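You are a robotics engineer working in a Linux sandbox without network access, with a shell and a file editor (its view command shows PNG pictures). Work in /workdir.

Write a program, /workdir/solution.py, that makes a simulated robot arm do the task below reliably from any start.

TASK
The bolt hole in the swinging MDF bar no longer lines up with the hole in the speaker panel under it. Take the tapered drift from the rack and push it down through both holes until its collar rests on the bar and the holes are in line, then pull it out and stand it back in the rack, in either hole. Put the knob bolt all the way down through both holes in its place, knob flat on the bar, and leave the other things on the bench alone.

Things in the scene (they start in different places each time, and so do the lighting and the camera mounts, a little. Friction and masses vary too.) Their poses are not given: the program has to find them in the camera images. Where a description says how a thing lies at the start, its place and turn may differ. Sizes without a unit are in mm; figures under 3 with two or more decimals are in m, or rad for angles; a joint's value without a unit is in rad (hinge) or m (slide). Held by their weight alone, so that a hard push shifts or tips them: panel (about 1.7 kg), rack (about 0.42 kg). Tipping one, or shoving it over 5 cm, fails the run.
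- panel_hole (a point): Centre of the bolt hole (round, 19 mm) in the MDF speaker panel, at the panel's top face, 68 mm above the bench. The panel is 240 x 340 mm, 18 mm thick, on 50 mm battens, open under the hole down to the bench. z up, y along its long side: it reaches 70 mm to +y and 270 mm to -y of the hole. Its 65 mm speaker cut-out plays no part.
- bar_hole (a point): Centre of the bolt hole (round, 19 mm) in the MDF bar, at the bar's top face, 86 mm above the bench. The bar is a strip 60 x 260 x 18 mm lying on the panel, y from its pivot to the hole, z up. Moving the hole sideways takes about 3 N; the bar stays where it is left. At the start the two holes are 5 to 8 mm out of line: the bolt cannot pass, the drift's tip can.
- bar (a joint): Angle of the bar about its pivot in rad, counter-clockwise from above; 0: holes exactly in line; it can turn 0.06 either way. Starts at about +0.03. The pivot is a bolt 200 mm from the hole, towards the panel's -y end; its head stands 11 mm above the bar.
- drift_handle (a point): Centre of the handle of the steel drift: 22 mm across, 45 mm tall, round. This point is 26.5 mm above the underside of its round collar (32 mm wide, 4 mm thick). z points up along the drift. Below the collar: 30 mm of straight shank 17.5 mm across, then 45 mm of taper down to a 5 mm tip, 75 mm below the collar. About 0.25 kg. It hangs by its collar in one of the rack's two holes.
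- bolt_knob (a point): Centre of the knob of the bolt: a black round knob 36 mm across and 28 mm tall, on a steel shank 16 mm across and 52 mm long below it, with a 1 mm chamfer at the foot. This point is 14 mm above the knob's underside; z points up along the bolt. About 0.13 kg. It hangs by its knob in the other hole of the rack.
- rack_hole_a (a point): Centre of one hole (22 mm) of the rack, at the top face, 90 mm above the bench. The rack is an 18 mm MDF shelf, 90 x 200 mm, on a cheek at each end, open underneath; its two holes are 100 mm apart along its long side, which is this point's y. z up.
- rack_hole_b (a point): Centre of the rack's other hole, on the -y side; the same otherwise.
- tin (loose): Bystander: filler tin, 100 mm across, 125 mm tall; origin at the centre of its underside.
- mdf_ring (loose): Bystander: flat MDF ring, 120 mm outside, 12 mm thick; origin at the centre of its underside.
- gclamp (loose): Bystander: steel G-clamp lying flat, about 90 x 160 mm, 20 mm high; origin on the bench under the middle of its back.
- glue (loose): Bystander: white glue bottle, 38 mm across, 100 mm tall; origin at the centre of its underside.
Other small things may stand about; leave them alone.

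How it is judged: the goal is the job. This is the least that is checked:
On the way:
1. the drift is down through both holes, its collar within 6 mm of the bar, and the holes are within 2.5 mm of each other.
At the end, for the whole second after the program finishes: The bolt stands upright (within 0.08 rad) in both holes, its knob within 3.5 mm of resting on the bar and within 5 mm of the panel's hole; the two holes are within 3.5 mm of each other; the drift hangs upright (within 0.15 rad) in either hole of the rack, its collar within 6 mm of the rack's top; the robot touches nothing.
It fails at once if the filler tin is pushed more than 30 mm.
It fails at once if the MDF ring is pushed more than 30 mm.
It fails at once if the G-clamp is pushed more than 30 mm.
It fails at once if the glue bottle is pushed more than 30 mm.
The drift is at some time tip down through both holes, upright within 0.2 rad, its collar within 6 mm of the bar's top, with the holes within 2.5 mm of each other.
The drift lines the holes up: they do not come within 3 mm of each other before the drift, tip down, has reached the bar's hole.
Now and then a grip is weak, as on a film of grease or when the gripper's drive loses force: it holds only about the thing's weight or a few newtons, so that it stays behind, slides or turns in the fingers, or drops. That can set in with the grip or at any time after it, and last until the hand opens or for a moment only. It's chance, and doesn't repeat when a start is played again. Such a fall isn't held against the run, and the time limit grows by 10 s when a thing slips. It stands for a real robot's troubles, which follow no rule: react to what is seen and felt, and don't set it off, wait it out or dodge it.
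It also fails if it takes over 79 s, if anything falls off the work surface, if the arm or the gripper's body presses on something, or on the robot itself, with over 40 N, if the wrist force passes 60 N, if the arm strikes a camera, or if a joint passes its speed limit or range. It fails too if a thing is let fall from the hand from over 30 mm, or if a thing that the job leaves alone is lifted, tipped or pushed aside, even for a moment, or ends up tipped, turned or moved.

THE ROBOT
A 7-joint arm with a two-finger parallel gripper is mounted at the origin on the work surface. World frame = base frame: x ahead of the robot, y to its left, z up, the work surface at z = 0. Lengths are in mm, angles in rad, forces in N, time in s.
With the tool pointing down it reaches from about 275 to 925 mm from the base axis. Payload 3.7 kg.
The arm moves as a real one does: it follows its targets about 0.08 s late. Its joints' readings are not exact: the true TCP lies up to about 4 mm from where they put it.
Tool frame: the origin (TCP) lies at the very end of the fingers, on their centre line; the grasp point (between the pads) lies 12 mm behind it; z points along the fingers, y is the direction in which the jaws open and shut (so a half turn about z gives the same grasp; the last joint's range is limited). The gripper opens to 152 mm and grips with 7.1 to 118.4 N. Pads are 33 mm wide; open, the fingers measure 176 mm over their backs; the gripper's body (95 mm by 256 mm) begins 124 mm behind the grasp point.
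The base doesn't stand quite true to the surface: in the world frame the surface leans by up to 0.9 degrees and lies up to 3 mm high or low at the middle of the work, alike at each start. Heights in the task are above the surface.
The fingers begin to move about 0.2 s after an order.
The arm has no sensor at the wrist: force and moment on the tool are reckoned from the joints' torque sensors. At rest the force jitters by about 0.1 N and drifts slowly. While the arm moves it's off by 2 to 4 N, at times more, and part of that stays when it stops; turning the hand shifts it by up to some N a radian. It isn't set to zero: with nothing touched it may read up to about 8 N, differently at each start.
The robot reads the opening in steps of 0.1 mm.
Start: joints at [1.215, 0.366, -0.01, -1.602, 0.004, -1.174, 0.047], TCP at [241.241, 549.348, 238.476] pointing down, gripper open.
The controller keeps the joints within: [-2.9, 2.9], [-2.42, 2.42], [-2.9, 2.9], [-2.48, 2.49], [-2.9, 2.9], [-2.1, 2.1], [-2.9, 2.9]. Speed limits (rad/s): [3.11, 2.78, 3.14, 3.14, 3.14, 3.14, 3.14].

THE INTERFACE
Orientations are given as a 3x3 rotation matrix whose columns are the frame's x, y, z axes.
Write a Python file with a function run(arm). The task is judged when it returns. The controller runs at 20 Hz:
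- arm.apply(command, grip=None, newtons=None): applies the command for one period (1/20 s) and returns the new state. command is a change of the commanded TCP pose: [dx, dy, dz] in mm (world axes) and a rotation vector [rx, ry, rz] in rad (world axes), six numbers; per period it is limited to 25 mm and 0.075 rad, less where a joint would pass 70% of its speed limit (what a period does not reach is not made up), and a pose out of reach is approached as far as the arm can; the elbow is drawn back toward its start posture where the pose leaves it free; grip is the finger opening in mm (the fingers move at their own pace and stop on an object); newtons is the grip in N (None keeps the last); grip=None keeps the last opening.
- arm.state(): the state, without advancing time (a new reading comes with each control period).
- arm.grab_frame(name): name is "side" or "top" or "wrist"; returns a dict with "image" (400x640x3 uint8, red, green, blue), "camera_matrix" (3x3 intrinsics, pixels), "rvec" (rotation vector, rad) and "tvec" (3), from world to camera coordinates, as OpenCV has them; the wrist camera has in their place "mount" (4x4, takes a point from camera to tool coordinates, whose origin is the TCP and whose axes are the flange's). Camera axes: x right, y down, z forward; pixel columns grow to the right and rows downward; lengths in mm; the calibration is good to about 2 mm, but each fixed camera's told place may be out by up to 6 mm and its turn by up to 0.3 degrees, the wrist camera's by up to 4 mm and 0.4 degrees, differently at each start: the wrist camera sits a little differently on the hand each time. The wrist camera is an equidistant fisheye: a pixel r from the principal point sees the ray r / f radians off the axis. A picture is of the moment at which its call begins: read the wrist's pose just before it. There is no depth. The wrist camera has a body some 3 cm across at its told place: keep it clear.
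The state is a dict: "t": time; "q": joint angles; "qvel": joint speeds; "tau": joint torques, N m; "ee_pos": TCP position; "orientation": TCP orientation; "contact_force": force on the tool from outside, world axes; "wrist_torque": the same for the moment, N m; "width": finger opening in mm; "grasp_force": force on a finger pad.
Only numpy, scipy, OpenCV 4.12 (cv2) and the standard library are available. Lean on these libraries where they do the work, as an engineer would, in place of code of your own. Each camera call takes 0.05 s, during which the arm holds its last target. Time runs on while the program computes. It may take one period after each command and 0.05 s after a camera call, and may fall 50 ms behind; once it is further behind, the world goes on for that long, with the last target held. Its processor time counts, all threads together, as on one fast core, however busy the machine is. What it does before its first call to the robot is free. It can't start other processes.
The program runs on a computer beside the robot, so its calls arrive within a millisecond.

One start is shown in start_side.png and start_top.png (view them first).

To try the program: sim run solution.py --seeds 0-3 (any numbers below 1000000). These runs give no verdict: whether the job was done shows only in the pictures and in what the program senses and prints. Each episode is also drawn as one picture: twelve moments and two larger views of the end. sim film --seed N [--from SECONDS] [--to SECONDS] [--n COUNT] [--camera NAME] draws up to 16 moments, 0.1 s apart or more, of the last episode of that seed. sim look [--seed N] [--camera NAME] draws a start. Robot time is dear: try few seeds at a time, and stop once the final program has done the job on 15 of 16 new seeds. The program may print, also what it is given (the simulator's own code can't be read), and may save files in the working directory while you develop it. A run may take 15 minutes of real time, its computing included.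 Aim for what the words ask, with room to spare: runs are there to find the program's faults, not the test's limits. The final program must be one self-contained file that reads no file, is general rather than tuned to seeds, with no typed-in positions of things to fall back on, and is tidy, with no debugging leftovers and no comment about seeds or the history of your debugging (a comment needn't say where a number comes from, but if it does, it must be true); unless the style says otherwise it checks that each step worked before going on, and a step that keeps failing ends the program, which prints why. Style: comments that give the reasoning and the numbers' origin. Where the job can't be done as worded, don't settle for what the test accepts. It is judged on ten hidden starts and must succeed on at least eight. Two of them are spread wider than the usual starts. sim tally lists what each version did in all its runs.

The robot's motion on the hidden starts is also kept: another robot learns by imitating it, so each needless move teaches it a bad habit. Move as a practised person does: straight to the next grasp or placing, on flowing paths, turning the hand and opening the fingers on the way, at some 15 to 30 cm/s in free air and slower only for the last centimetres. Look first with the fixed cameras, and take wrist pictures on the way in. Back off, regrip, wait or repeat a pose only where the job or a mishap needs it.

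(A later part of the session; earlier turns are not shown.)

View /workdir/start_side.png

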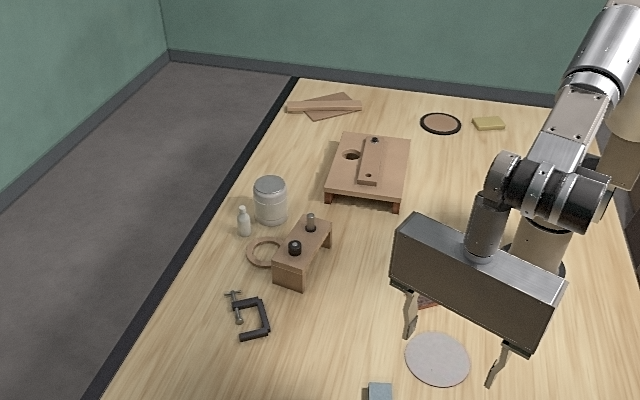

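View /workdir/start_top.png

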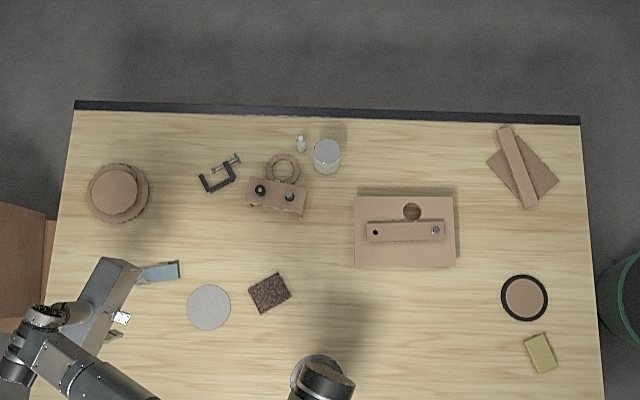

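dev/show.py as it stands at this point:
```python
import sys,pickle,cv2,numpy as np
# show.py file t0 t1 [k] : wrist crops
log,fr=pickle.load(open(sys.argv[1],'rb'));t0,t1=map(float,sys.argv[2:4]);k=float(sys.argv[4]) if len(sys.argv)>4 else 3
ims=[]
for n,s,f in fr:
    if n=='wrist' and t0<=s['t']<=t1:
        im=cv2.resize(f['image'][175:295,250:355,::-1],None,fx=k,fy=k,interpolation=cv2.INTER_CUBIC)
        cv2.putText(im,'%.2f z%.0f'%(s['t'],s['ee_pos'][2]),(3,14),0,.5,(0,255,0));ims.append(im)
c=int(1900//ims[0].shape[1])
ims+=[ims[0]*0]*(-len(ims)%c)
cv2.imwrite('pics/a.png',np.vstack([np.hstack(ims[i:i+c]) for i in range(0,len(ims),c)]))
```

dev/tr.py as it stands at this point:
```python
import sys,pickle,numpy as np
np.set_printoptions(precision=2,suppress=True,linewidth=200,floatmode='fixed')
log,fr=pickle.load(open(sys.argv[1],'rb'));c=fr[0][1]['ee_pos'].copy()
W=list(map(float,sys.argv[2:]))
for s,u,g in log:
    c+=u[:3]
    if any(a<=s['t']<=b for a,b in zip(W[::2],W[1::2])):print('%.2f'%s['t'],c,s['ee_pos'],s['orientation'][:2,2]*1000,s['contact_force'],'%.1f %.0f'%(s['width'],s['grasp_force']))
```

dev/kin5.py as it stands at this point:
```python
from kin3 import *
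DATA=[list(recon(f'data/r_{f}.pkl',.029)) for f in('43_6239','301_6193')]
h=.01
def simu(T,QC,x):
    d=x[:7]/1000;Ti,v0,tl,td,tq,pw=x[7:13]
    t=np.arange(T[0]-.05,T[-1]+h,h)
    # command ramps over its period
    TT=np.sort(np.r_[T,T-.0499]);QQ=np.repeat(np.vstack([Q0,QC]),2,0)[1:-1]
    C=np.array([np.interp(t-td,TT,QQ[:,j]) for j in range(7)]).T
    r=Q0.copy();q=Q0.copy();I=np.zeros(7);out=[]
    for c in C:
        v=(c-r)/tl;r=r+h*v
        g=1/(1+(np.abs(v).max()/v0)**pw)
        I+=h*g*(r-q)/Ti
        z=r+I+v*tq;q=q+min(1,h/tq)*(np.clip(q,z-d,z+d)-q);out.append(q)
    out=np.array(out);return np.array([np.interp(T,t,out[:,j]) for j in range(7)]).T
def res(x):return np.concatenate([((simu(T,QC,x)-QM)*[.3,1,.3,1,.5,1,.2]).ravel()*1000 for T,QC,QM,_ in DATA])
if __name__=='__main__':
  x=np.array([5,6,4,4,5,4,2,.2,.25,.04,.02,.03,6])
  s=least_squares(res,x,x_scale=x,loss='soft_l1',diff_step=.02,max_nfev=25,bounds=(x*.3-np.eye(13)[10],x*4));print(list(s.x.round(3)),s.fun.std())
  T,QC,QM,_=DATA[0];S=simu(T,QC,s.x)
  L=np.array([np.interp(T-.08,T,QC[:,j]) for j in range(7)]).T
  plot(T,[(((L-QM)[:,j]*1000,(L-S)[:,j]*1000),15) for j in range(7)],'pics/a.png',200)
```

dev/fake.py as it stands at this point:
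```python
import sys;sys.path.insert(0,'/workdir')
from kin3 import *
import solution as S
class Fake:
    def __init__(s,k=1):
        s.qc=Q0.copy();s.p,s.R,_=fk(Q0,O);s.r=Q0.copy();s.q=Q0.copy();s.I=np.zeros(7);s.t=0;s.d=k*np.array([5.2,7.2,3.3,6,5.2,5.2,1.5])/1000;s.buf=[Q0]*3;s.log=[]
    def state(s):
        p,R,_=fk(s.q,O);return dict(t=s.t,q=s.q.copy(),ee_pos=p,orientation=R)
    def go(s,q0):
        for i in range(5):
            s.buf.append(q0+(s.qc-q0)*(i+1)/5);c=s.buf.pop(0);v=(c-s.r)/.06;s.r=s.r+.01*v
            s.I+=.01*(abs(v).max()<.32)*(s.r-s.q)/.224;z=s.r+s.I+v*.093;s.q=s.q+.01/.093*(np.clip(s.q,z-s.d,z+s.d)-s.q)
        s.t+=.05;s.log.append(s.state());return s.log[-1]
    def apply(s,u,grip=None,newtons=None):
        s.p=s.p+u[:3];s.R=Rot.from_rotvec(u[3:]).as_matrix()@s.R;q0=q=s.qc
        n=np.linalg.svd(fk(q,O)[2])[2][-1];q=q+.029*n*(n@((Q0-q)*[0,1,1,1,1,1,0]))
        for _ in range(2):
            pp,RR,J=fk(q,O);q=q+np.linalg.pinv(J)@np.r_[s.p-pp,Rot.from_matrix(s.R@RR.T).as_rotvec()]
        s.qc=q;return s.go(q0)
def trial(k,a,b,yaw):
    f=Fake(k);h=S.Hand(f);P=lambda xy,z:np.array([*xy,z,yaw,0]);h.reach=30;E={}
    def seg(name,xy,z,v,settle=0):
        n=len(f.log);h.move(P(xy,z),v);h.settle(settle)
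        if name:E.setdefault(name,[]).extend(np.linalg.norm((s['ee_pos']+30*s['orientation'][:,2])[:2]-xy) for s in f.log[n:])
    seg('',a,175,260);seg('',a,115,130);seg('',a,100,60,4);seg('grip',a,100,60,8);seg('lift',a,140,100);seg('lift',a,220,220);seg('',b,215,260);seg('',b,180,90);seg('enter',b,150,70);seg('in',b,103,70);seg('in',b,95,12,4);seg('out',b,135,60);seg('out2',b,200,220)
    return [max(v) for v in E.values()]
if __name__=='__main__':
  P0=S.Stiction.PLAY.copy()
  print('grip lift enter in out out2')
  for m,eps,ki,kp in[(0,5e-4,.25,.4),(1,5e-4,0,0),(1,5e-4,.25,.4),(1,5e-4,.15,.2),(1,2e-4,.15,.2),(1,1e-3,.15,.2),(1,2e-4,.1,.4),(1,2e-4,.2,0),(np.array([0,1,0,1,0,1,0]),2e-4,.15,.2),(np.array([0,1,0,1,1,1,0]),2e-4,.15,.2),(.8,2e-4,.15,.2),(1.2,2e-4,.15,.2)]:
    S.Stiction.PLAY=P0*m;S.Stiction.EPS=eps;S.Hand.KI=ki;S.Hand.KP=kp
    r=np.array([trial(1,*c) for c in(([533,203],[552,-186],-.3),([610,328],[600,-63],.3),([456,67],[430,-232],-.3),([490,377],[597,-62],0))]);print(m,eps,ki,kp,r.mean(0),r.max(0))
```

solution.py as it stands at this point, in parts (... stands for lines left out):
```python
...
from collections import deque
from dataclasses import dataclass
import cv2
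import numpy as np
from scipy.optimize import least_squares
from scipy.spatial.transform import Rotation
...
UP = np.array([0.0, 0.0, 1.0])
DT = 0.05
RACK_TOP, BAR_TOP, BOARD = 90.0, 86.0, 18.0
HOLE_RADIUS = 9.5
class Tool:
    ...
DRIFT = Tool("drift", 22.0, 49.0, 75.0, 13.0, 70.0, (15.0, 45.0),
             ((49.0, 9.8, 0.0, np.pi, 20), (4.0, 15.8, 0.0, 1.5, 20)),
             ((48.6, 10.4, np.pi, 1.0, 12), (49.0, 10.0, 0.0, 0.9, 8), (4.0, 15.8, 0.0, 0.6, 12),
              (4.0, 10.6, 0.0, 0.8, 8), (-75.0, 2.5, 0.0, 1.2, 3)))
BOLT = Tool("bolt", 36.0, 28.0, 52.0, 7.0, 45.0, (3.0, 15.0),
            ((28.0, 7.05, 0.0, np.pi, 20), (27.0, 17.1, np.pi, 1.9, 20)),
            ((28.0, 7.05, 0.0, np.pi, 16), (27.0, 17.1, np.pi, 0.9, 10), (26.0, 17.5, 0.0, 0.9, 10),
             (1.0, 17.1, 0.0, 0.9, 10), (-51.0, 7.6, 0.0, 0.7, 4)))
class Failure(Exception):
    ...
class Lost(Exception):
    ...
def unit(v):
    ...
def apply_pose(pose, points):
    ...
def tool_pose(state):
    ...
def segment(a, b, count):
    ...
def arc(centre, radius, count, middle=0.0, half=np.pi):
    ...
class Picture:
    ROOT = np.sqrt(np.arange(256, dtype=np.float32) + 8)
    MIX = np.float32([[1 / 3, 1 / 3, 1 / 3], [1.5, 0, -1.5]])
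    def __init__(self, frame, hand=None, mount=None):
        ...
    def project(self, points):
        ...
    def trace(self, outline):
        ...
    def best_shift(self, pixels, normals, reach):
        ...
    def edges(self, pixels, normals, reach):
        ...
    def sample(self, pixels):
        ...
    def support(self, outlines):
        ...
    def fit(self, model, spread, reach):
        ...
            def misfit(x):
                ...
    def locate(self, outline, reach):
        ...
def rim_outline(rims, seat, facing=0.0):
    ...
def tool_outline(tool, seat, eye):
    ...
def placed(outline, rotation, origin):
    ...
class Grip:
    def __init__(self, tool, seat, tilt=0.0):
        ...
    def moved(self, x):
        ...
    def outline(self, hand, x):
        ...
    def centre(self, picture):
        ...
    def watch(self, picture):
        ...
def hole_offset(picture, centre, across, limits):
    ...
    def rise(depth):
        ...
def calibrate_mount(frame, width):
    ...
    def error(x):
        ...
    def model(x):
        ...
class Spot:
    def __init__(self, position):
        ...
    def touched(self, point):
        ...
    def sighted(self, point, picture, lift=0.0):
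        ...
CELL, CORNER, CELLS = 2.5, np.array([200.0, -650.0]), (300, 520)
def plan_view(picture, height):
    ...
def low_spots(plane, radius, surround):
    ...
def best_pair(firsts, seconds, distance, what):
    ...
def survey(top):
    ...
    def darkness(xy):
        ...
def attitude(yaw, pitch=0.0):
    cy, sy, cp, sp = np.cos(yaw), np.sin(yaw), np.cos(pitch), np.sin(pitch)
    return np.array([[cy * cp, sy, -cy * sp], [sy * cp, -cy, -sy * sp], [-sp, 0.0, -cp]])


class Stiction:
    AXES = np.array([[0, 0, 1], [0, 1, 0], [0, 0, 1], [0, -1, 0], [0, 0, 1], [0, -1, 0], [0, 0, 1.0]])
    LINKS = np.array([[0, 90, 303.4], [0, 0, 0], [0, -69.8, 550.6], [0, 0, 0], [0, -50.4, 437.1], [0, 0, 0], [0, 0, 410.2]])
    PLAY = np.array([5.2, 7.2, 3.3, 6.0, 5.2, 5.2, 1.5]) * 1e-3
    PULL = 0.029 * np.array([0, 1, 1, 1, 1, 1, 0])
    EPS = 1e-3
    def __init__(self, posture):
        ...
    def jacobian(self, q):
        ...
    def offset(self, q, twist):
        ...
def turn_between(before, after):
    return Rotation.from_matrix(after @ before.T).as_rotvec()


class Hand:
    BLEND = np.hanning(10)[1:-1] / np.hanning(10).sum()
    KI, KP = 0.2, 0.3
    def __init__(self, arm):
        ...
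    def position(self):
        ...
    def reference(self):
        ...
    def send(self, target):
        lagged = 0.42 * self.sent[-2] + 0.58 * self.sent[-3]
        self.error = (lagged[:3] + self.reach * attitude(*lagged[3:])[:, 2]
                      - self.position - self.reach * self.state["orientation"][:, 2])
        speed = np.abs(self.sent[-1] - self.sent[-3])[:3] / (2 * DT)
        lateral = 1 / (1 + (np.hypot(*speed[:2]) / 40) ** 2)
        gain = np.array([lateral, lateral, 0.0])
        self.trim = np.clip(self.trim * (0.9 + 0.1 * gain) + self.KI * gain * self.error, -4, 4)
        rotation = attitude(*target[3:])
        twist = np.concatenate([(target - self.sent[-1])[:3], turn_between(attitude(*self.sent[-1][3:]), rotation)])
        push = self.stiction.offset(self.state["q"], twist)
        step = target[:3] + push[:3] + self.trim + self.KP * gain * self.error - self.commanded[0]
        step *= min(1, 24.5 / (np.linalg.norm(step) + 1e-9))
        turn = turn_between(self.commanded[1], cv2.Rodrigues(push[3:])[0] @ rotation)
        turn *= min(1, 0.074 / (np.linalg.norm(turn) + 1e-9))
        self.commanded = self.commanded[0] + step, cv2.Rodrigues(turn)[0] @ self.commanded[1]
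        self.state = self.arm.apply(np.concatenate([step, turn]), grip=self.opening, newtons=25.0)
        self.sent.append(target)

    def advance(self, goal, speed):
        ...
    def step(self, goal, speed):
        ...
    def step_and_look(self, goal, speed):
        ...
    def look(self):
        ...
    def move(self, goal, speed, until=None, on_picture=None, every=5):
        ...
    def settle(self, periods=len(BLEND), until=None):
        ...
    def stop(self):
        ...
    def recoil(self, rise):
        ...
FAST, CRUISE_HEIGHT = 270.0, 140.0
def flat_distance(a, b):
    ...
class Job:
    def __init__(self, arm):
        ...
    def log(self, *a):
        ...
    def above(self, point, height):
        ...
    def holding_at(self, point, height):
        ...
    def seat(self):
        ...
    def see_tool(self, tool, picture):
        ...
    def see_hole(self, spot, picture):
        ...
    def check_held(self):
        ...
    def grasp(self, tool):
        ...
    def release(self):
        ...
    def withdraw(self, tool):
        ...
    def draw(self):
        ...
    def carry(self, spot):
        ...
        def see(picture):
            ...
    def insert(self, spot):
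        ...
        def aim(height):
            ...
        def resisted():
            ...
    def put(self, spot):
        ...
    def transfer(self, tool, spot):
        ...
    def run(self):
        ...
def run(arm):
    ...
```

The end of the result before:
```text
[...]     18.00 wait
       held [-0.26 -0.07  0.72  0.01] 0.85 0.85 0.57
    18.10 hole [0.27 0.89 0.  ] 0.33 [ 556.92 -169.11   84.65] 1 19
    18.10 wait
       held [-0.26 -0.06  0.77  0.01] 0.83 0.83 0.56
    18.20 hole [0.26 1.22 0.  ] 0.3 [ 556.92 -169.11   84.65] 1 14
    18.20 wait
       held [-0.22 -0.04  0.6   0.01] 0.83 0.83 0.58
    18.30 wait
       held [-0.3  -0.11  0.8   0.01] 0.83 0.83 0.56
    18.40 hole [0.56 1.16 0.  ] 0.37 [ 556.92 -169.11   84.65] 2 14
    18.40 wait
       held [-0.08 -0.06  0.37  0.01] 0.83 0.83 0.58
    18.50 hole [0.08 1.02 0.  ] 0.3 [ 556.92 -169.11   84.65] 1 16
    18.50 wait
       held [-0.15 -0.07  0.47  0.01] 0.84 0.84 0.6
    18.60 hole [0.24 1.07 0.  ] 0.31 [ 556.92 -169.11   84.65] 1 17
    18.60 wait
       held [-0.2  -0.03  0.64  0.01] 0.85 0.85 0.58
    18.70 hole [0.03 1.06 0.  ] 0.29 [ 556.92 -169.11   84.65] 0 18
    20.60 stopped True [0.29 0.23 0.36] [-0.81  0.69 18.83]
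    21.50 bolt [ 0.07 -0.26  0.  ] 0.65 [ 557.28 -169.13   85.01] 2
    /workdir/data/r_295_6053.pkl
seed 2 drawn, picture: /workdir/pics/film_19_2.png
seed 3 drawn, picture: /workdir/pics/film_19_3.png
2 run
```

```bash
cd /workdir; python3 dev/show.py data/r_393_6274.pkl 2.6 6.1 3; cp pics/a.png pics/b.png; python3 dev/show.py data/r_295_6053.pkl 17.7 18.1 4;  python3 -c "
import cv2,numpy as np
a,b=cv2.imread('pics/a.png'),cv2.imread('pics/b.png');w=min(a.shape[1],b.shape[1]);cv2.imwrite('pics/a.png',np.vstack([cv2.copyMakeBorder(x,0,0,0,1900-x.shape[1],0) for x in(b,a)]))"; python3 dev/tr.py data/r_393_6274.pkl 2.9 4.0 8.0 10.8 15.2 16.3
```

View /workdir/pics/a.png

```text
2.90 [638.56 173.38 112.20] [638.77 174.95 118.45] [-0.34 -0.84] [-1.12 -0.56 -2.88] 48.0 0
2.95 [638.83 174.10 109.76] [638.73 174.20 114.52] [-1.31 -1.18] [-1.33 -1.50 -3.01] 48.0 0
3.00 [639.12 174.70 107.79] [638.85 174.28 111.43] [-1.71 -1.15] [-1.51 -2.10 -1.12] 48.0 0
3.05 [639.32 175.02 106.34] [639.13 174.84 109.10] [-1.63 -0.85] [-2.00 -2.24 -1.75] 48.0 0
3.10 [639.72 175.21 106.71] [639.39 175.45 107.40] [-1.37 -0.51] [-0.76 -1.83 -2.17] 48.0 0
3.15 [640.69 175.54 109.92] [639.59 175.80 106.42] [-0.99 -0.19] [-0.16 -1.18 -0.75] 48.0 0
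3.20 [641.61 175.85 113.34] [639.59 175.81 105.61] [-1.16 -0.20] [-0.75 -1.54 -1.68] 48.0 0
3.25 [641.19 175.58 111.73] [639.63 175.69 105.97] [-0.47  0.21] [-0.85 -1.79 -1.43] 43.2 0
3.30 [640.83 175.40 110.44] [640.01 175.50 106.98] [1.08 0.60] [-0.99 -1.82 -0.46] 34.0 0
3.35 [640.35 175.31 109.42] [640.27 175.34 107.37] [1.85 0.67] [ 0.00 -1.79 -0.92] 23.5 0
3.40 [639.92 175.27 108.60] [640.28 175.25 107.32] [1.86 0.53] [-0.27 -0.91  5.26] 21.5 25
3.45 [639.60 175.25 107.95] [640.26 175.26 107.30] [1.88 0.36] [-0.50 -1.10  7.49] 21.5 25
3.55 [639.31 175.20 107.54] [640.17 175.30 107.10] [1.82 0.26] [ 0.08 -1.68  0.84] 21.5 25
3.60 [638.06 174.93 107.60] [639.81 175.35 106.63] [1.16 0.22] [ 1.46 -0.87  1.69] 21.5 25
3.65 [635.81 174.48 108.82] [639.41 175.38 106.33] [ 0.26 -0.09] [ 0.09 -1.27  0.24] 21.5 25
3.70 [640.36 175.88 112.70] [639.17 175.47 106.72] [-0.53 -0.25] [ 0.58 -0.75 -3.74] 21.5 25
3.75 [643.33 176.70 116.67] [638.02 175.29 107.74] [-3.31 -0.80] [-2.27 -0.68 -4.28] 21.5 25
3.80 [643.31 176.39 121.36] [637.39 175.13 110.02] [-5.25 -1.16] [-2.25 -0.87 -5.39] 21.5 25
3.90 [642.96 176.09 122.62] [640.10 175.73 118.25] [-1.15  0.33] [-0.90 -0.93 -3.62] 21.5 25
3.95 [639.45 174.54 119.11] [641.42 175.76 120.78] [1.86 0.83] [-0.04 -0.68 -3.08] 21.5 25
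4.00 [637.98 173.98 117.31] [641.82 175.66 121.92] [3.49 0.97] [ 1.53 -0.71 -4.00] 21.5 25
8.05 [492.52 -94.62 184.02] [491.49 -97.13 191.42] [-3.40  3.41] [-1.65  0.41 -4.37] 21.5 25
8.10 [493.31 -95.90 183.85] [491.95 -97.18 188.94] [-3.42  3.14] [-1.82 -1.08 -4.31] 21.5 25
8.15 [493.64 -97.08 183.89] [492.80 -97.50 187.25] [-2.77  2.46] [-1.94 -1.38 -4.86] 21.5 25
8.20 [493.68 -97.82 183.51] [493.50 -97.64 186.27] [-2.28  2.28] [-1.36 -0.71 -5.11] 21.5 25
8.25 [493.67 -98.03 182.20] [494.04 -97.53 185.56] [-1.45  2.38] [-2.29 -0.60 -3.88] 21.5 25
8.30 [493.64 -97.86 179.92] [494.40 -97.27 184.53] [-0.36  2.55] [-1.74 -0.14 -4.29] 21.5 25
8.35 [493.59 -97.57 177.07] [494.55 -97.07 182.76] [0.57 2.67] [-1.71 -1.02 -3.15] 21.5 25
8.40 [493.54 -97.46 174.09] [494.45 -96.98 180.19] [0.95 2.75] [-1.07 -0.84 -3.53] 21.5 25
8.45 [493.53 -97.86 171.11] [494.21 -97.06 177.10] [0.78 2.72] [ 0.11 -0.95 -4.12] 21.5 25
8.50 [493.64 -98.13 168.08] [493.96 -97.21 173.78] [0.27 2.61] [-1.46 -2.22 -4.44] 21.5 25
8.55 [493.84 -98.30 165.00] [493.86 -97.45 170.44] [-0.19  2.37] [-2.50 -1.89 -5.12] 21.5 25
8.60 [494.09 -98.39 161.87] [493.94 -97.67 167.15] [-0.45  2.05] [-0.87 -1.54 -4.12] 21.5 25
8.65 [494.35 -98.42 158.69] [494.16 -97.84 163.89] [-0.54  1.70] [-0.89 -1.92 -3.26] 21.5 25
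8.70 [494.63 -98.45 155.47] [494.43 -97.95 160.64] [-0.58  1.35] [-2.44 -1.18 -4.93] 21.5 25
8.75 [494.94 -98.49 152.22] [494.73 -98.03 157.41] [-0.57  1.00] [-0.55 -1.94 -5.23] 21.5 25
8.80 [495.28 -98.54 148.94] [495.04 -98.11 154.18] [-0.54  0.67] [ 0.28 -2.73 -3.07] 21.5 25
8.85 [495.64 -98.59 145.64] [495.20 -98.20 150.91] [-0.89  0.37] [-2.29 -0.16 -2.26] 21.5 25
8.90 [496.10 -98.62 142.34] [495.22 -98.28 147.61] [-1.59  0.15] [-1.61 -0.91 -4.10] 21.5 25
8.95 [496.67 -98.66 139.07] [495.26 -98.36 144.29] [-2.38 -0.06] [-3.98  0.62 -4.36] 21.5 25
9.00 [497.27 -98.68 135.88] [495.37 -98.44 140.98] [-3.21 -0.26] [-4.88 -0.09 -2.54] 21.5 25
9.05 [497.85 -98.69 132.76] [495.89 -98.55 137.72] [-3.34 -0.57] [-4.60  0.49 -2.57] 21.5 25
9.10 [498.18 -98.66 129.68] [496.73 -98.70 134.58] [-2.83 -0.99] [-4.02  1.37 -1.83] 21.5 25
9.15 [498.21 -98.56 126.56] [497.49 -98.84 131.50] [-2.23 -1.42] [-4.07 -0.99 -3.52] 21.5 25
9.20 [498.07 -98.43 123.34] [498.02 -98.94 128.43] [-1.64 -1.83] [-4.97  0.28 -4.04] 21.5 25
9.25 [497.85 -98.28 119.99] [498.12 -98.98 125.30] [-1.37 -2.22] [-3.09  0.58 -4.46] 21.5 25
9.30 [497.73 -98.13 116.59] [498.03 -98.67 122.05] [-0.98 -1.70] [-4.74 -0.43 -3.41] 21.5 25
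9.35 [497.67 -98.16 113.35] [497.90 -98.47 118.76] [-0.66 -1.40] [-3.80 -0.26 -2.06] 21.5 25
9.40 [497.64 -98.19 110.47] [497.79 -98.38 115.51] [-0.51 -1.23] [-4.62 -1.50 -4.41] 21.5 25
9.45 [497.63 -98.20 108.07] [497.69 -98.34 112.43] [-0.60 -1.04] [-4.56 -2.70 -2.58] 21.5 25
9.50 [497.63 -98.21 106.19] [497.61 -98.31 109.69] [-0.80 -0.86] [-4.48 -2.08 -4.00] 21.5 25
9.55 [497.65 -98.22 104.77] [497.55 -98.28 107.46] [-1.02 -0.71] [-5.12 -1.94 -3.38] 21.5 25
9.60 [497.66 -98.37 103.70] [497.53 -98.24 105.76] [-1.16 -0.59] [-4.73 -1.12 -3.85] 21.5 25
9.65 [497.66 -98.58 102.81] [497.55 -98.24 104.55] [-1.17 -0.57] [-3.76 -1.56 -2.24] 21.5 25
9.70 [497.64 -98.77 102.02] [497.58 -98.23 103.65] [-1.09 -0.53] [-4.88 -1.41 -3.02] 21.5 25
9.75 [497.62 -98.95 101.28] [497.68 -98.23 102.93] [-0.77 -0.52] [-4.77 -1.51 -2.62] 21.5 25
9.80 [497.56 -99.10 100.56] [497.78 -98.25 102.28] [-0.40 -0.51] [-5.66 -1.69 -3.24] 21.5 25
9.85 [497.47 -99.20  99.83] [497.85 -98.26 101.63] [-0.09 -0.51] [-5.17 -1.88 -3.83] 21.5 25
9.90 [497.38 -99.27  99.09] [498.04 -98.33 101.15] [ 0.37 -0.57] [-5.77 -3.08 10.05] 21.5 25
9.95 [ 504.38 -100.94  113.13] [498.25 -98.42 101.07] [ 0.77 -0.52] [-7.10 -1.68 15.82] 21.5 25
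10.05 [ 502.63 -100.41  112.35] [498.63 -98.26 104.34] [ 3.18 -0.03] [-5.16 -3.19 -5.56] 21.5 25
10.10 [ 501.17 -100.03  112.71] [498.44 -98.26 105.94] [ 3.34 -0.08] [-3.02 -2.94 -6.92] 21.5 25
10.15 [500.15 -99.70 114.36] [498.25 -98.20 107.19] [ 2.97 -0.29] [-3.00 -3.01 -7.65] 21.5 25
10.20 [499.43 -99.34 117.02] [497.89 -97.87 108.96] [ 1.70 -0.20] [-1.86 -2.50 -7.24] 21.5 25
10.25 [499.02 -99.08 120.31] [497.69 -97.75 111.81] [ 0.71 -0.32] [-2.88 -4.27 -7.96] 21.5 25
10.30 [498.82 -98.37 126.04] [497.68 -97.70 115.73] [ 0.21 -0.43] [-1.17 -3.46 -7.62] 21.5 25
10.40 [498.58 -97.91 131.64] [498.54 -97.85 125.13] [ 2.47 -0.90] [-3.19 -3.79 -5.78] 21.5 25
10.45 [498.01 -97.88 135.37] [498.27 -97.73 129.18] [ 2.13 -0.67] [-2.82 -2.84 -6.86] 21.5 25
10.50 [497.79 -98.08 139.92] [498.21 -97.47 133.59] [ 2.22 -0.21] [-2.57 -1.74 -6.65] 21.5 25
10.55 [497.63 -98.11 145.68] [498.32 -97.13 138.28] [2.53 0.31] [-1.35 -1.85 -6.13] 21.5 25
10.60 [497.66 -97.76 153.11] [498.18 -96.99 143.63] [1.96 0.47] [-1.58 -1.87 -7.02] 21.5 25
10.65 [497.83 -96.81 166.39] [497.73 -96.96 150.27] [0.52 0.47] [-0.26 -0.09 -7.98] 21.5 25
10.75 [498.44 -96.53 179.70] [498.72 -97.16 167.16] [ 3.47 -0.17] [-0.06 -2.93 -6.52] 21.5 25
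10.80 [498.49 -95.38 187.62] [498.52 -97.06 175.26] [ 2.56 -0.00] [-1.18 -1.43 -5.19] 21.5 25
15.20 [655.27 275.54 146.92] [651.96 269.43 156.37] [-1.99 -0.91] [ 0.30  1.23 -0.97] 61.9 0
15.30 [649.82 271.27 136.15] [652.85 277.41 150.41] [-0.76 -0.01] [-2.66  0.73 -1.77] 61.9 0
15.35 [650.75 269.05 131.65] [654.48 278.05 146.38] [2.51 0.89] [ 1.00 -0.89  0.64] 61.9 0
15.40 [650.27 269.03 126.44] [653.48 277.73 140.04] [1.60 0.62] [ 0.17 -1.44  0.01] 61.9 0
15.45 [650.42 269.81 120.95] [651.87 277.08 133.30] [-0.20  0.09] [-2.85 -1.46 -0.47] 61.9 0
15.50 [651.02 270.53 115.47] [651.01 276.33 126.93] [-1.02 -0.33] [-2.40 -0.68 -2.62] 61.9 0
15.55 [651.56 271.25 110.24] [651.07 275.79 120.88] [-1.02 -0.55] [-2.03 -0.64 -0.03] 61.9 0
15.60 [651.83 271.86 105.54] [651.58 275.46 115.02] [-0.82 -0.63] [-0.81 -0.28 -1.37] 61.9 0
15.65 [651.88 272.34 101.68] [651.99 275.18 109.40] [-0.95 -0.80] [-2.01 -0.47 -2.23] 61.9 0
15.70 [651.87 272.79  98.83] [652.11 274.77 104.45] [-1.42 -1.17] [-1.22 -2.28 -1.73] 61.9 0
15.75 [651.90 273.32  97.01] [652.03 274.35 100.55] [-1.97 -1.59] [-2.96 -0.61 -2.99] 61.9 0
15.80 [652.00 273.91  96.06] [652.04 274.02  97.95] [-2.21 -1.88] [-2.10 -0.05 -3.05] 61.9 0
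15.85 [652.05 274.50  95.74] [652.26 273.88  96.58] [-1.98 -1.88] [-1.98  0.29 -1.67] 61.9 0
15.90 [651.99 275.04  95.75] [652.63 273.94  96.17] [-1.36 -1.67] [-1.47  0.64 -0.80] 61.9 0
15.95 [651.95 275.54  95.95] [652.81 273.96  96.18] [-0.94 -1.54] [-1.93  0.24 -0.24] 57.1 0
16.00 [651.90 276.02  96.11] [652.83 273.91  96.16] [-0.92 -1.56] [-2.05 -0.06 -0.01] 48.0 0
16.05 [651.86 276.49  96.23] [652.60 274.22  96.10] [-1.42 -0.66] [-2.47 -0.16 -0.43] 37.5 0
16.10 [651.98 276.66  96.34] [652.49 274.46  96.11] [-1.68  0.07] [-1.83 -0.47  0.33] 35.5 25
16.15 [652.11 276.71  96.44] [652.46 274.46  96.10] [-1.75  0.23] [-1.61 -0.29  0.06] 35.5 25
16.25 [652.28 276.85  97.26] [652.45 274.42  96.10] [-1.84  0.42] [-0.95 -0.25  0.22] 35.5 25
16.30 [652.75 277.11 101.06] [652.43 274.40  96.09] [-1.88  0.41] [-1.15 -0.22  0.06] 35.5 25
```

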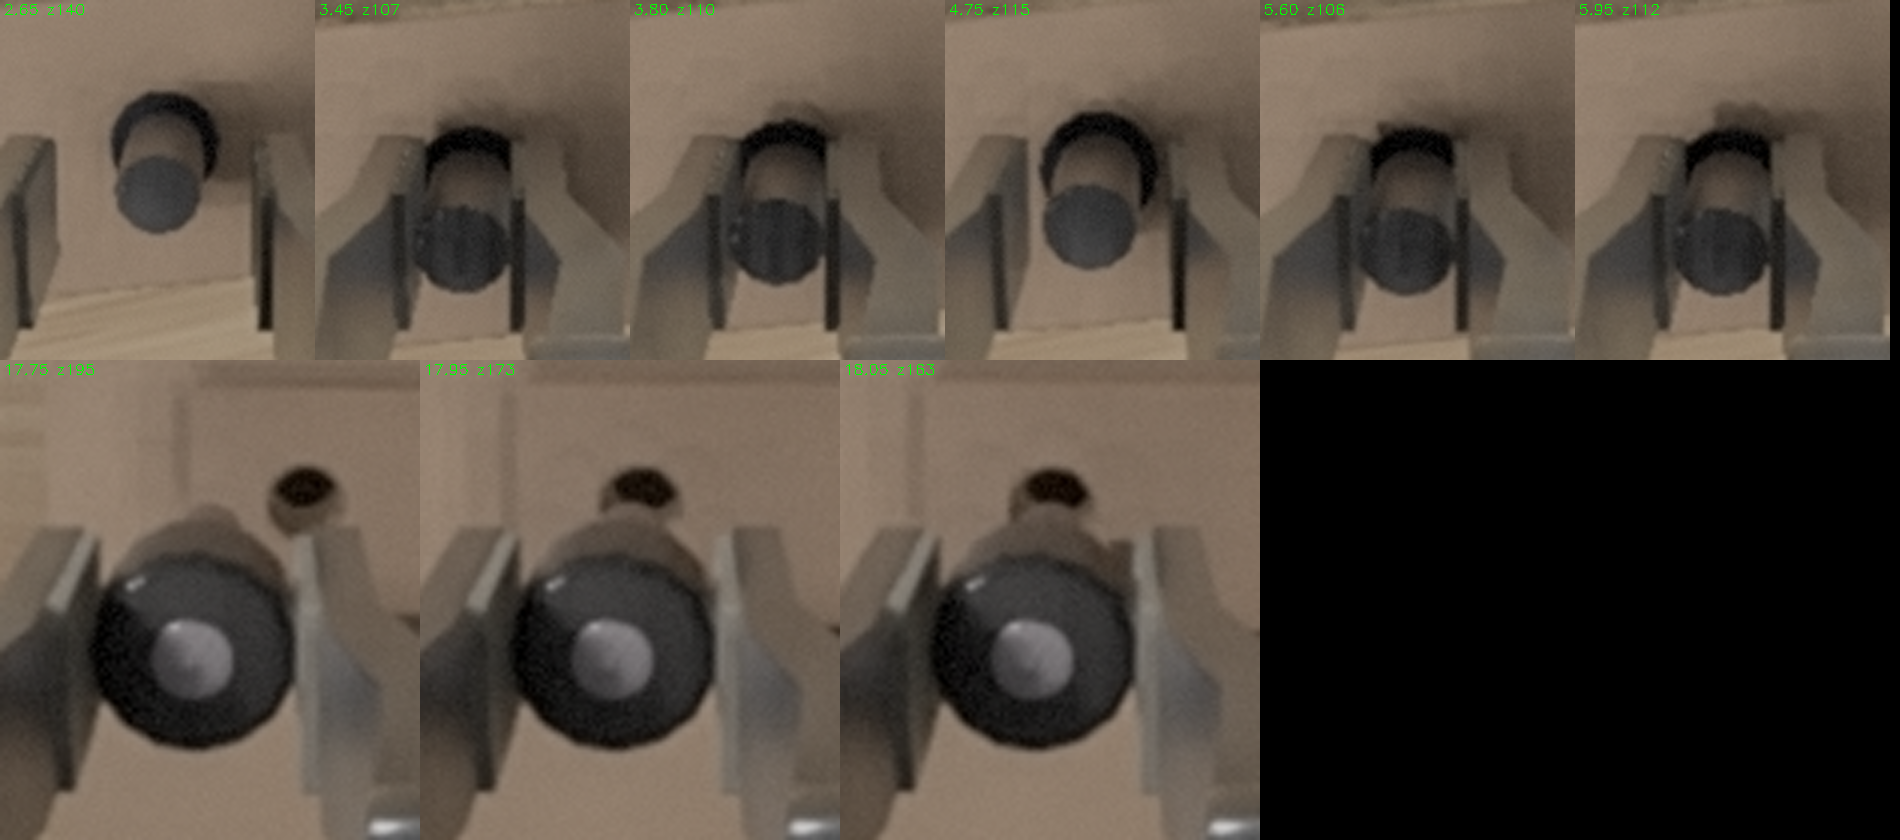

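```bash
cd /workdir; sed -i "s/for f in('43_6239','301_6193')\]/for f in('43_6239','393_6274','295_6053')]/; s/x=np.array(\[5,6,4,4,5,4,2,.2,.25,.04,.02,.03,6\])/x=np.array([5.1,7.1,3.3,6,5.2,5.1,1.5,.22,.32,.06,.035,.09,20])/; s/=DATA\[0\];/=DATA[1];/" dev/kin5.py; python3 dev/kin5.py
```

View /workdir/pics/a.png

```text
[np.float64(5.841), np.float64(6.735), np.float64(3.237), np.float64(6.172), np.float64(5.194), np.float64(5.012), np.float64(1.292), np.float64(0.207), np.float64(0.296), np.float64(0.056), np.float64(0.038), np.float64(0.072), np.float64(14.592)] 1.1046420872036757
```

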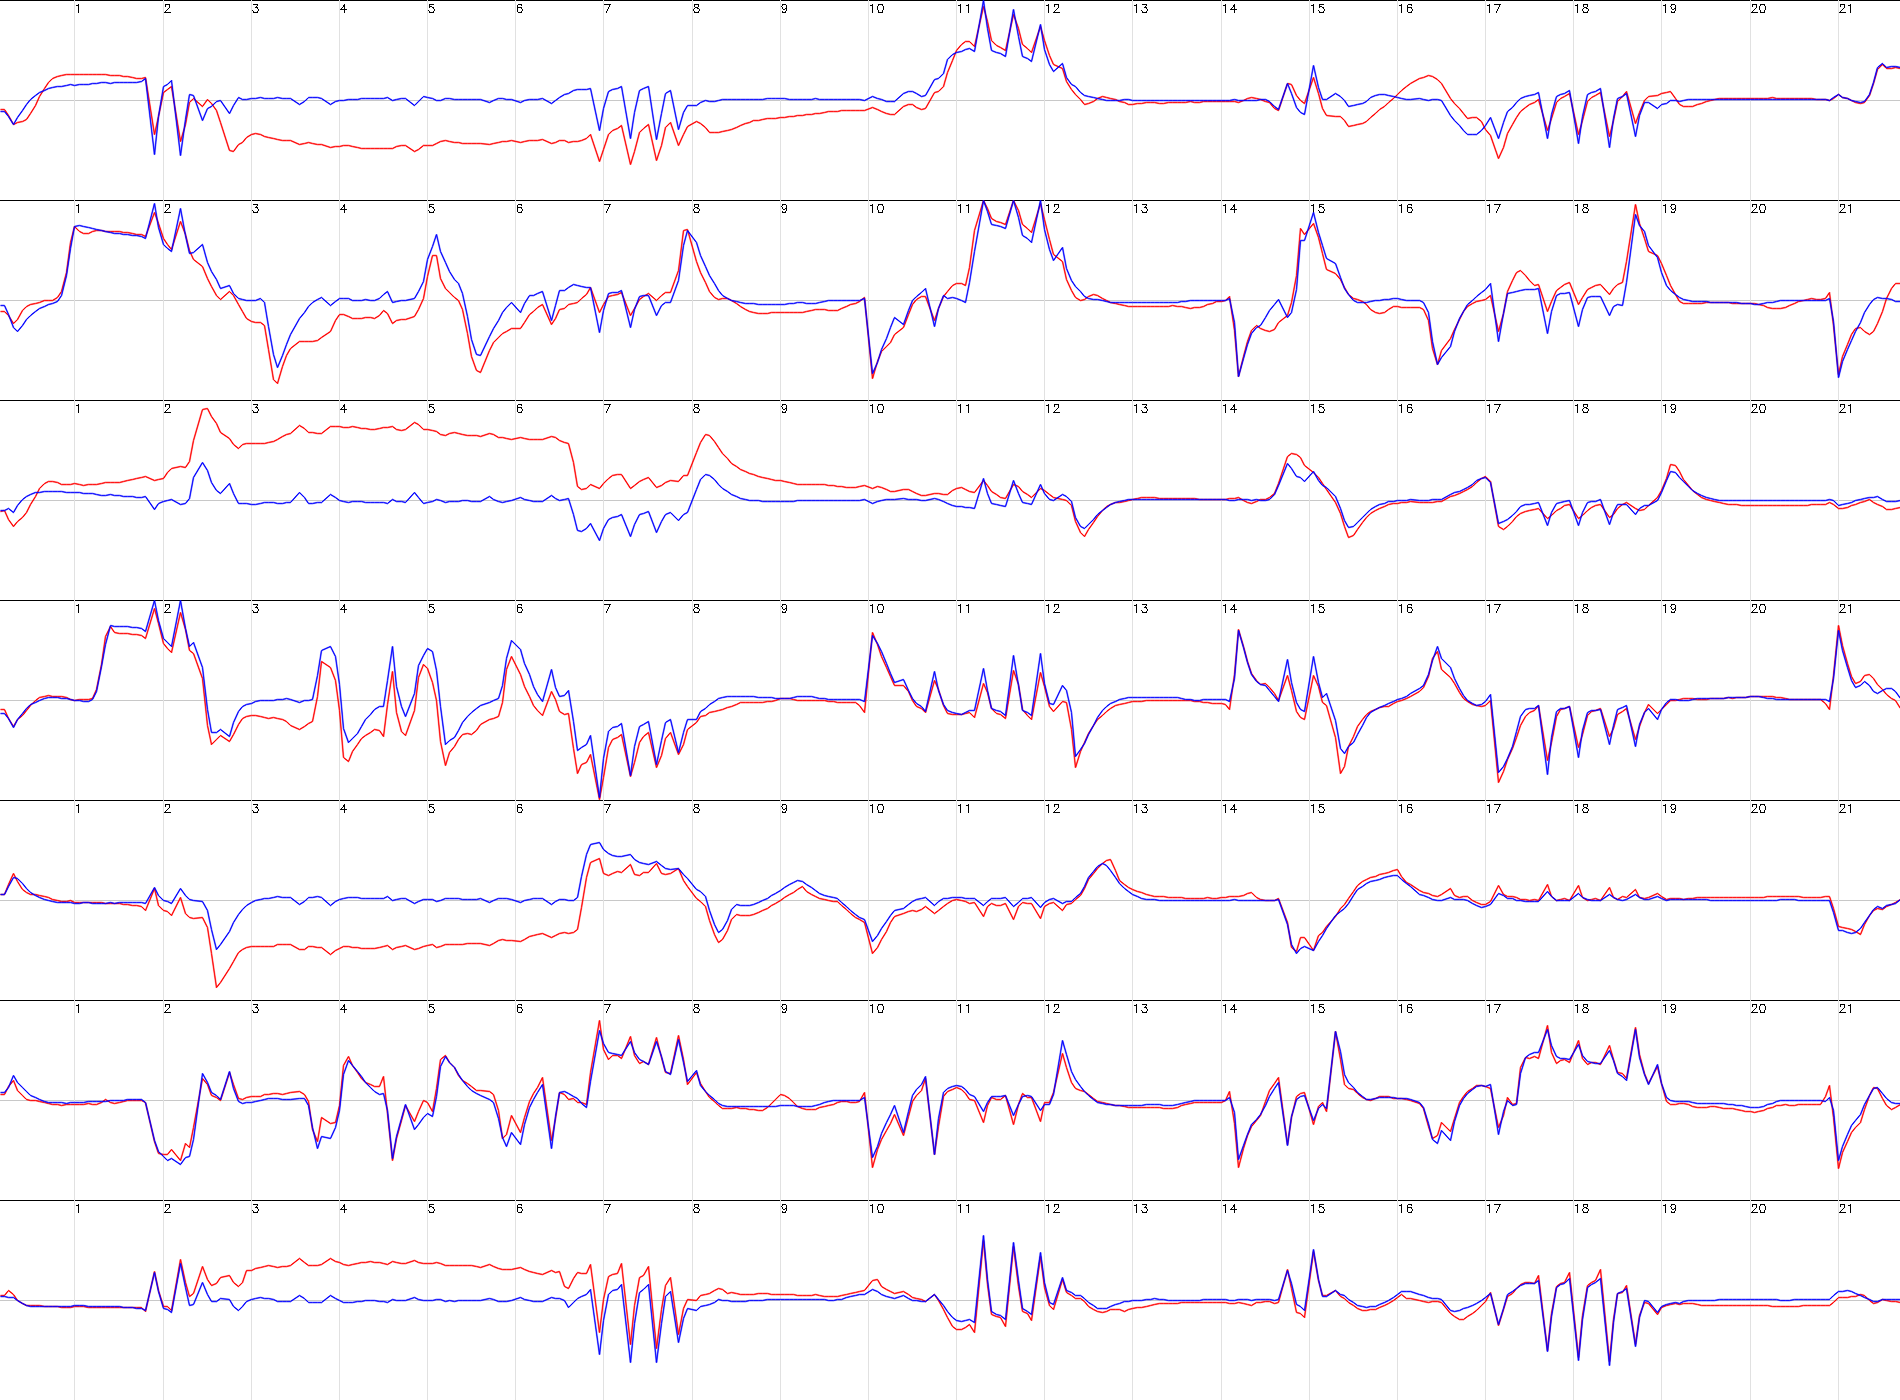

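```bash
cd /workdir; python3 - <<'E'
s=open('solution.py').read()
s=s.replace('PLAY = np.array([5.2, 7.2, 3.3, 6.0, 5.2, 5.2, 1.5])','PLAY = np.array([5.5, 6.7, 3.2, 6.1, 5.2, 5.0, 1.3])').replace('0.32 * DT','0.3 * DT').replace('DT / 0.22','DT / 0.21')
s=s.replace('/ 40) ** 2)','/ self.V) ** 2)').replace('KI, KP = 0.2, 0.3','KI, KP, V, L = 0.2, 0.3, 40, .58').replace('0.42 * self.sent[-2] + 0.58 * self.sent[-3]','(1-self.L) * self.sent[-2] + self.L * self.sent[-3]')
open('solution.py','w').write(s)
s=open('dev/fake.py').read()
s=s[:s.index('def trial')].replace('[5.2,7.2,3.3,6,5.2,5.2,1.5]','[5.8,6.7,3.2,6.2,5.2,5,1.3]').replace('/.06','/.056').replace('<.32','<.3').replace('/.224','/.207').replace('.093','.072').replace('[Q0]*3','[Q0]*3').replace('q+.029','q+s.k').replace('s.t=0;','s.t=0;s.k=.029;')
s+='''
S.Picture=lambda *a:None
Fake.grab_frame=lambda s,n:s.go(s.qc)
def trial(seed):
    g=np.random.default_rng(seed);f=Fake(g.uniform(.92,1.08));f.k=g.uniform(.027,.031);h=S.Hand(f);E={};yaw=g.uniform(-.35,.35)
    a=np.array([g.uniform(440,650),g.uniform(150,380)]);b=np.array([g.uniform(430,600),g.uniform(-230,-40)]);c=a+np.array([g.uniform(-25,25),97*g.choice([-1,1])])
    def seg(name,xy,z,v,settle=0,every=0,jit=0):
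        n=len(f.log)
        def see(p):xy[:]+=g.normal(0,jit,2)
        h.move(lambda:np.array([*xy,z,yaw,0]),v,on_picture=see if every else None,every=every);h.settle(settle)
        if name:E.setdefault(name,[]).extend(np.linalg.norm((s['ee_pos']+h.reach*s['orientation'][:,2])[:2]-xy) for s in f.log[n:])
    def pick(a,z):
        h.reach=0;seg('',a,160,270,0,4,.4);seg('',a,z+40,130,0,3,.3);seg('',a,z+12,130,0,4,.3);seg('',a,z,80,7);seg('grip',a,z,80,3);h.reach=30;seg('lift',a,z+35,90,0,5);seg('lift',a,z+90,190,0,5)
    def put(a,b,v):
        u=(b-a)/np.linalg.norm(b-a);seg('',a+45*u,228,270,0,9);seg('',b-55*u,228,270,0,6);seg('',b,205,220,0,4,.4);seg('',b,183,100,0,3,.3);seg('',b,170,v);seg('enter',b,150,v);seg('in',b,105,70);seg('in',b,101,30);seg('in',b,96,15,2);h.recoil(.4)
    pick(a,103);put(a,b,70);seg('out',b,133,90,0,5);seg('out',b,160,190,0,5);seg('',b,190,190);put(b,a,70);h.settle(5);seg('',a,155,200);pick(c,97);put(c,b,45)
    return [max(E[k]) for k in('grip','lift','enter','in','out')]
P0=S.Stiction.PLAY.copy()
def ev(p):
    m,eps,ki,kp,v,l=p;S.Stiction.PLAY=P0*m;S.Stiction.EPS=eps;S.Hand.KI=ki;S.Hand.KP=kp;S.Hand.V=v;S.Hand.L=l
    r=np.array([trial(i) for i in range(10)]);return p,r.mean(0),r.max(0)
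if __name__=='__main__':
  from multiprocessing import Pool
  b=[1,1e-3,.2,.3,40,.58];C=[b]
  for i,vs in enumerate([(0,.8,.9),(5e-4,2e-3,3e-3),(0,.1,.3),(0,.6),(15,80),(.3,.8)]):
    for v in vs:c=b.copy();c[i]=v;C.append(c)
  for r in Pool(4).map(ev,C):print(*r)
'''
open('dev/fake.py','w').write(s)
E
OMP_NUM_THREADS=1 OPENBLAS_NUM_THREADS=1 python3 dev/fake.py
```

```text
[1, 0.001, 0.2, 0.3, 40, 0.58] [0.41 1.37 0.77 0.69 0.95] [0.98 3.56 1.45 1.35 1.36]
[0, 0.001, 0.2, 0.3, 40, 0.58] [1.39 3.72 3.51 1.62 4.58] [1.93 4.75 4.54 1.83 4.98]
[0.8, 0.001, 0.2, 0.3, 40, 0.58] [0.51 0.96 0.98 0.68 0.72] [0.86 1.87 1.43 0.97 0.83]
[0.9, 0.001, 0.2, 0.3, 40, 0.58] [0.46 1.09 0.85 0.64 0.67] [0.92 3.09 1.12 1.02 0.77]
[1, 0.0005, 0.2, 0.3, 40, 0.58] [0.45 1.36 0.72 0.61 1.49] [0.87 2.84 0.96 1.09 1.89]
[1, 0.002, 0.2, 0.3, 40, 0.58] [0.56 1.94 1.16 0.83 1.40] [1.12 2.75 1.94 1.98 1.77]
[1, 0.003, 0.2, 0.3, 40, 0.58] [0.73 2.15 1.50 1.01 1.68] [1.10 2.55 2.28 2.52 2.02]
[1, 0.001, 0, 0.3, 40, 0.58] [0.43 0.93 0.81 0.49 0.89] [0.67 1.54 1.04 0.98 1.24]
[1, 0.001, 0.1, 0.3, 40, 0.58] [0.41 1.21 0.68 0.63 0.93] [0.77 1.99 1.04 1.10 1.35]
[1, 0.001, 0.3, 0.3, 40, 0.58] [0.37 1.31 0.83 0.66 1.00] [0.66 3.52 1.63 1.40 1.42]
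[1, 0.001, 0.2, 0, 40, 0.58] [0.52 1.43 0.97 0.93 0.89] [1.24 3.57 1.51 1.91 1.28]
[1, 0.001, 0.2, 0.6, 40, 0.58] [0.33 1.23 0.58 0.53 1.04] [0.62 2.42 1.08 0.99 1.43]
[1, 0.001, 0.2, 0.3, 15, 0.58] [0.39 1.27 0.71 0.70 0.95] [0.91 2.79 1.27 1.58 1.36]
[1, 0.001, 0.2, 0.3, 80, 0.58] [0.43 1.40 0.84 0.67 0.95] [1.02 3.55 1.14 0.99 1.36]
[1, 0.001, 0.2, 0.3, 40, 0.3] [0.41 1.38 0.74 0.70 0.95] [1.06 3.58 1.44 1.45 1.36]
[1, 0.001, 0.2, 0.3, 40, 0.8] [0.42 1.38 0.80 0.68 0.95] [0.97 3.55 1.42 1.26 1.36]
```

```bash
cd /workdir; sed -i 's/^  for r in Pool/  C=[[m,e,ki,kp,60,.58] for m in(.8,.9) for e in(5e-4,1e-3) for ki in(.04,.1) for kp in(.5,.8)]\n  for r in Pool/' dev/fake.py; OMP_NUM_THREADS=1 OPENBLAS_NUM_THREADS=1 python3 dev/fake.py
```

```text
[0.8, 0.0005, 0.04, 0.5, 60, 0.58] [0.57 1.00 0.89 0.42 0.60] [0.87 1.83 1.22 0.57 0.68]
[0.8, 0.0005, 0.04, 0.8, 60, 0.58] [0.50 1.08 0.70 0.36 0.56] [0.86 1.73 1.15 0.48 0.63]
[0.8, 0.0005, 0.1, 0.5, 60, 0.58] [0.56 1.04 0.82 0.48 0.61] [0.83 1.97 1.21 0.66 0.71]
[0.8, 0.0005, 0.1, 0.8, 60, 0.58] [0.50 1.15 0.69 0.40 0.56] [0.74 1.96 1.12 0.53 0.63]
[0.8, 0.001, 0.04, 0.5, 60, 0.58] [0.50 0.85 0.87 0.41 0.60] [0.75 1.36 1.32 0.59 0.73]
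[0.8, 0.001, 0.04, 0.8, 60, 0.58] [0.43 0.93 0.66 0.34 0.58] [0.61 1.56 1.14 0.48 0.68]
[0.8, 0.001, 0.1, 0.5, 60, 0.58] [0.50 0.87 0.81 0.50 0.62] [0.78 1.38 1.31 0.78 0.71]
[0.8, 0.001, 0.1, 0.8, 60, 0.58] [0.44 0.99 0.67 0.40 0.62] [0.63 1.77 1.09 0.60 0.69]
[0.9, 0.0005, 0.04, 0.5, 60, 0.58] [0.49 0.92 0.78 0.39 0.88] [0.99 2.09 1.16 0.54 1.30]
[0.9, 0.0005, 0.04, 0.8, 60, 0.58] [0.43 0.91 0.64 0.33 0.85] [0.94 1.93 0.97 0.53 1.28]
[0.9, 0.0005, 0.1, 0.5, 60, 0.58] [0.49 0.98 0.71 0.47 0.86] [0.91 2.30 1.08 0.61 1.27]
[0.9, 0.0005, 0.1, 0.8, 60, 0.58] [0.43 0.97 0.62 0.39 0.85] [0.84 2.14 0.95 0.55 1.27]
[0.9, 0.001, 0.04, 0.5, 60, 0.58] [0.42 0.77 0.73 0.40 0.67] [0.62 1.44 1.03 0.59 0.81]
[0.9, 0.001, 0.04, 0.8, 60, 0.58] [0.37 0.75 0.59 0.34 0.73] [0.54 1.39 0.97 0.54 0.88]
[0.9, 0.001, 0.1, 0.5, 60, 0.58] [0.44 0.87 0.70 0.49 0.68] [0.66 1.96 0.97 0.69 0.81]
[0.9, 0.001, 0.1, 0.8, 60, 0.58] [0.38 0.86 0.59 0.40 0.74] [0.56 1.91 0.94 0.57 0.90]
```

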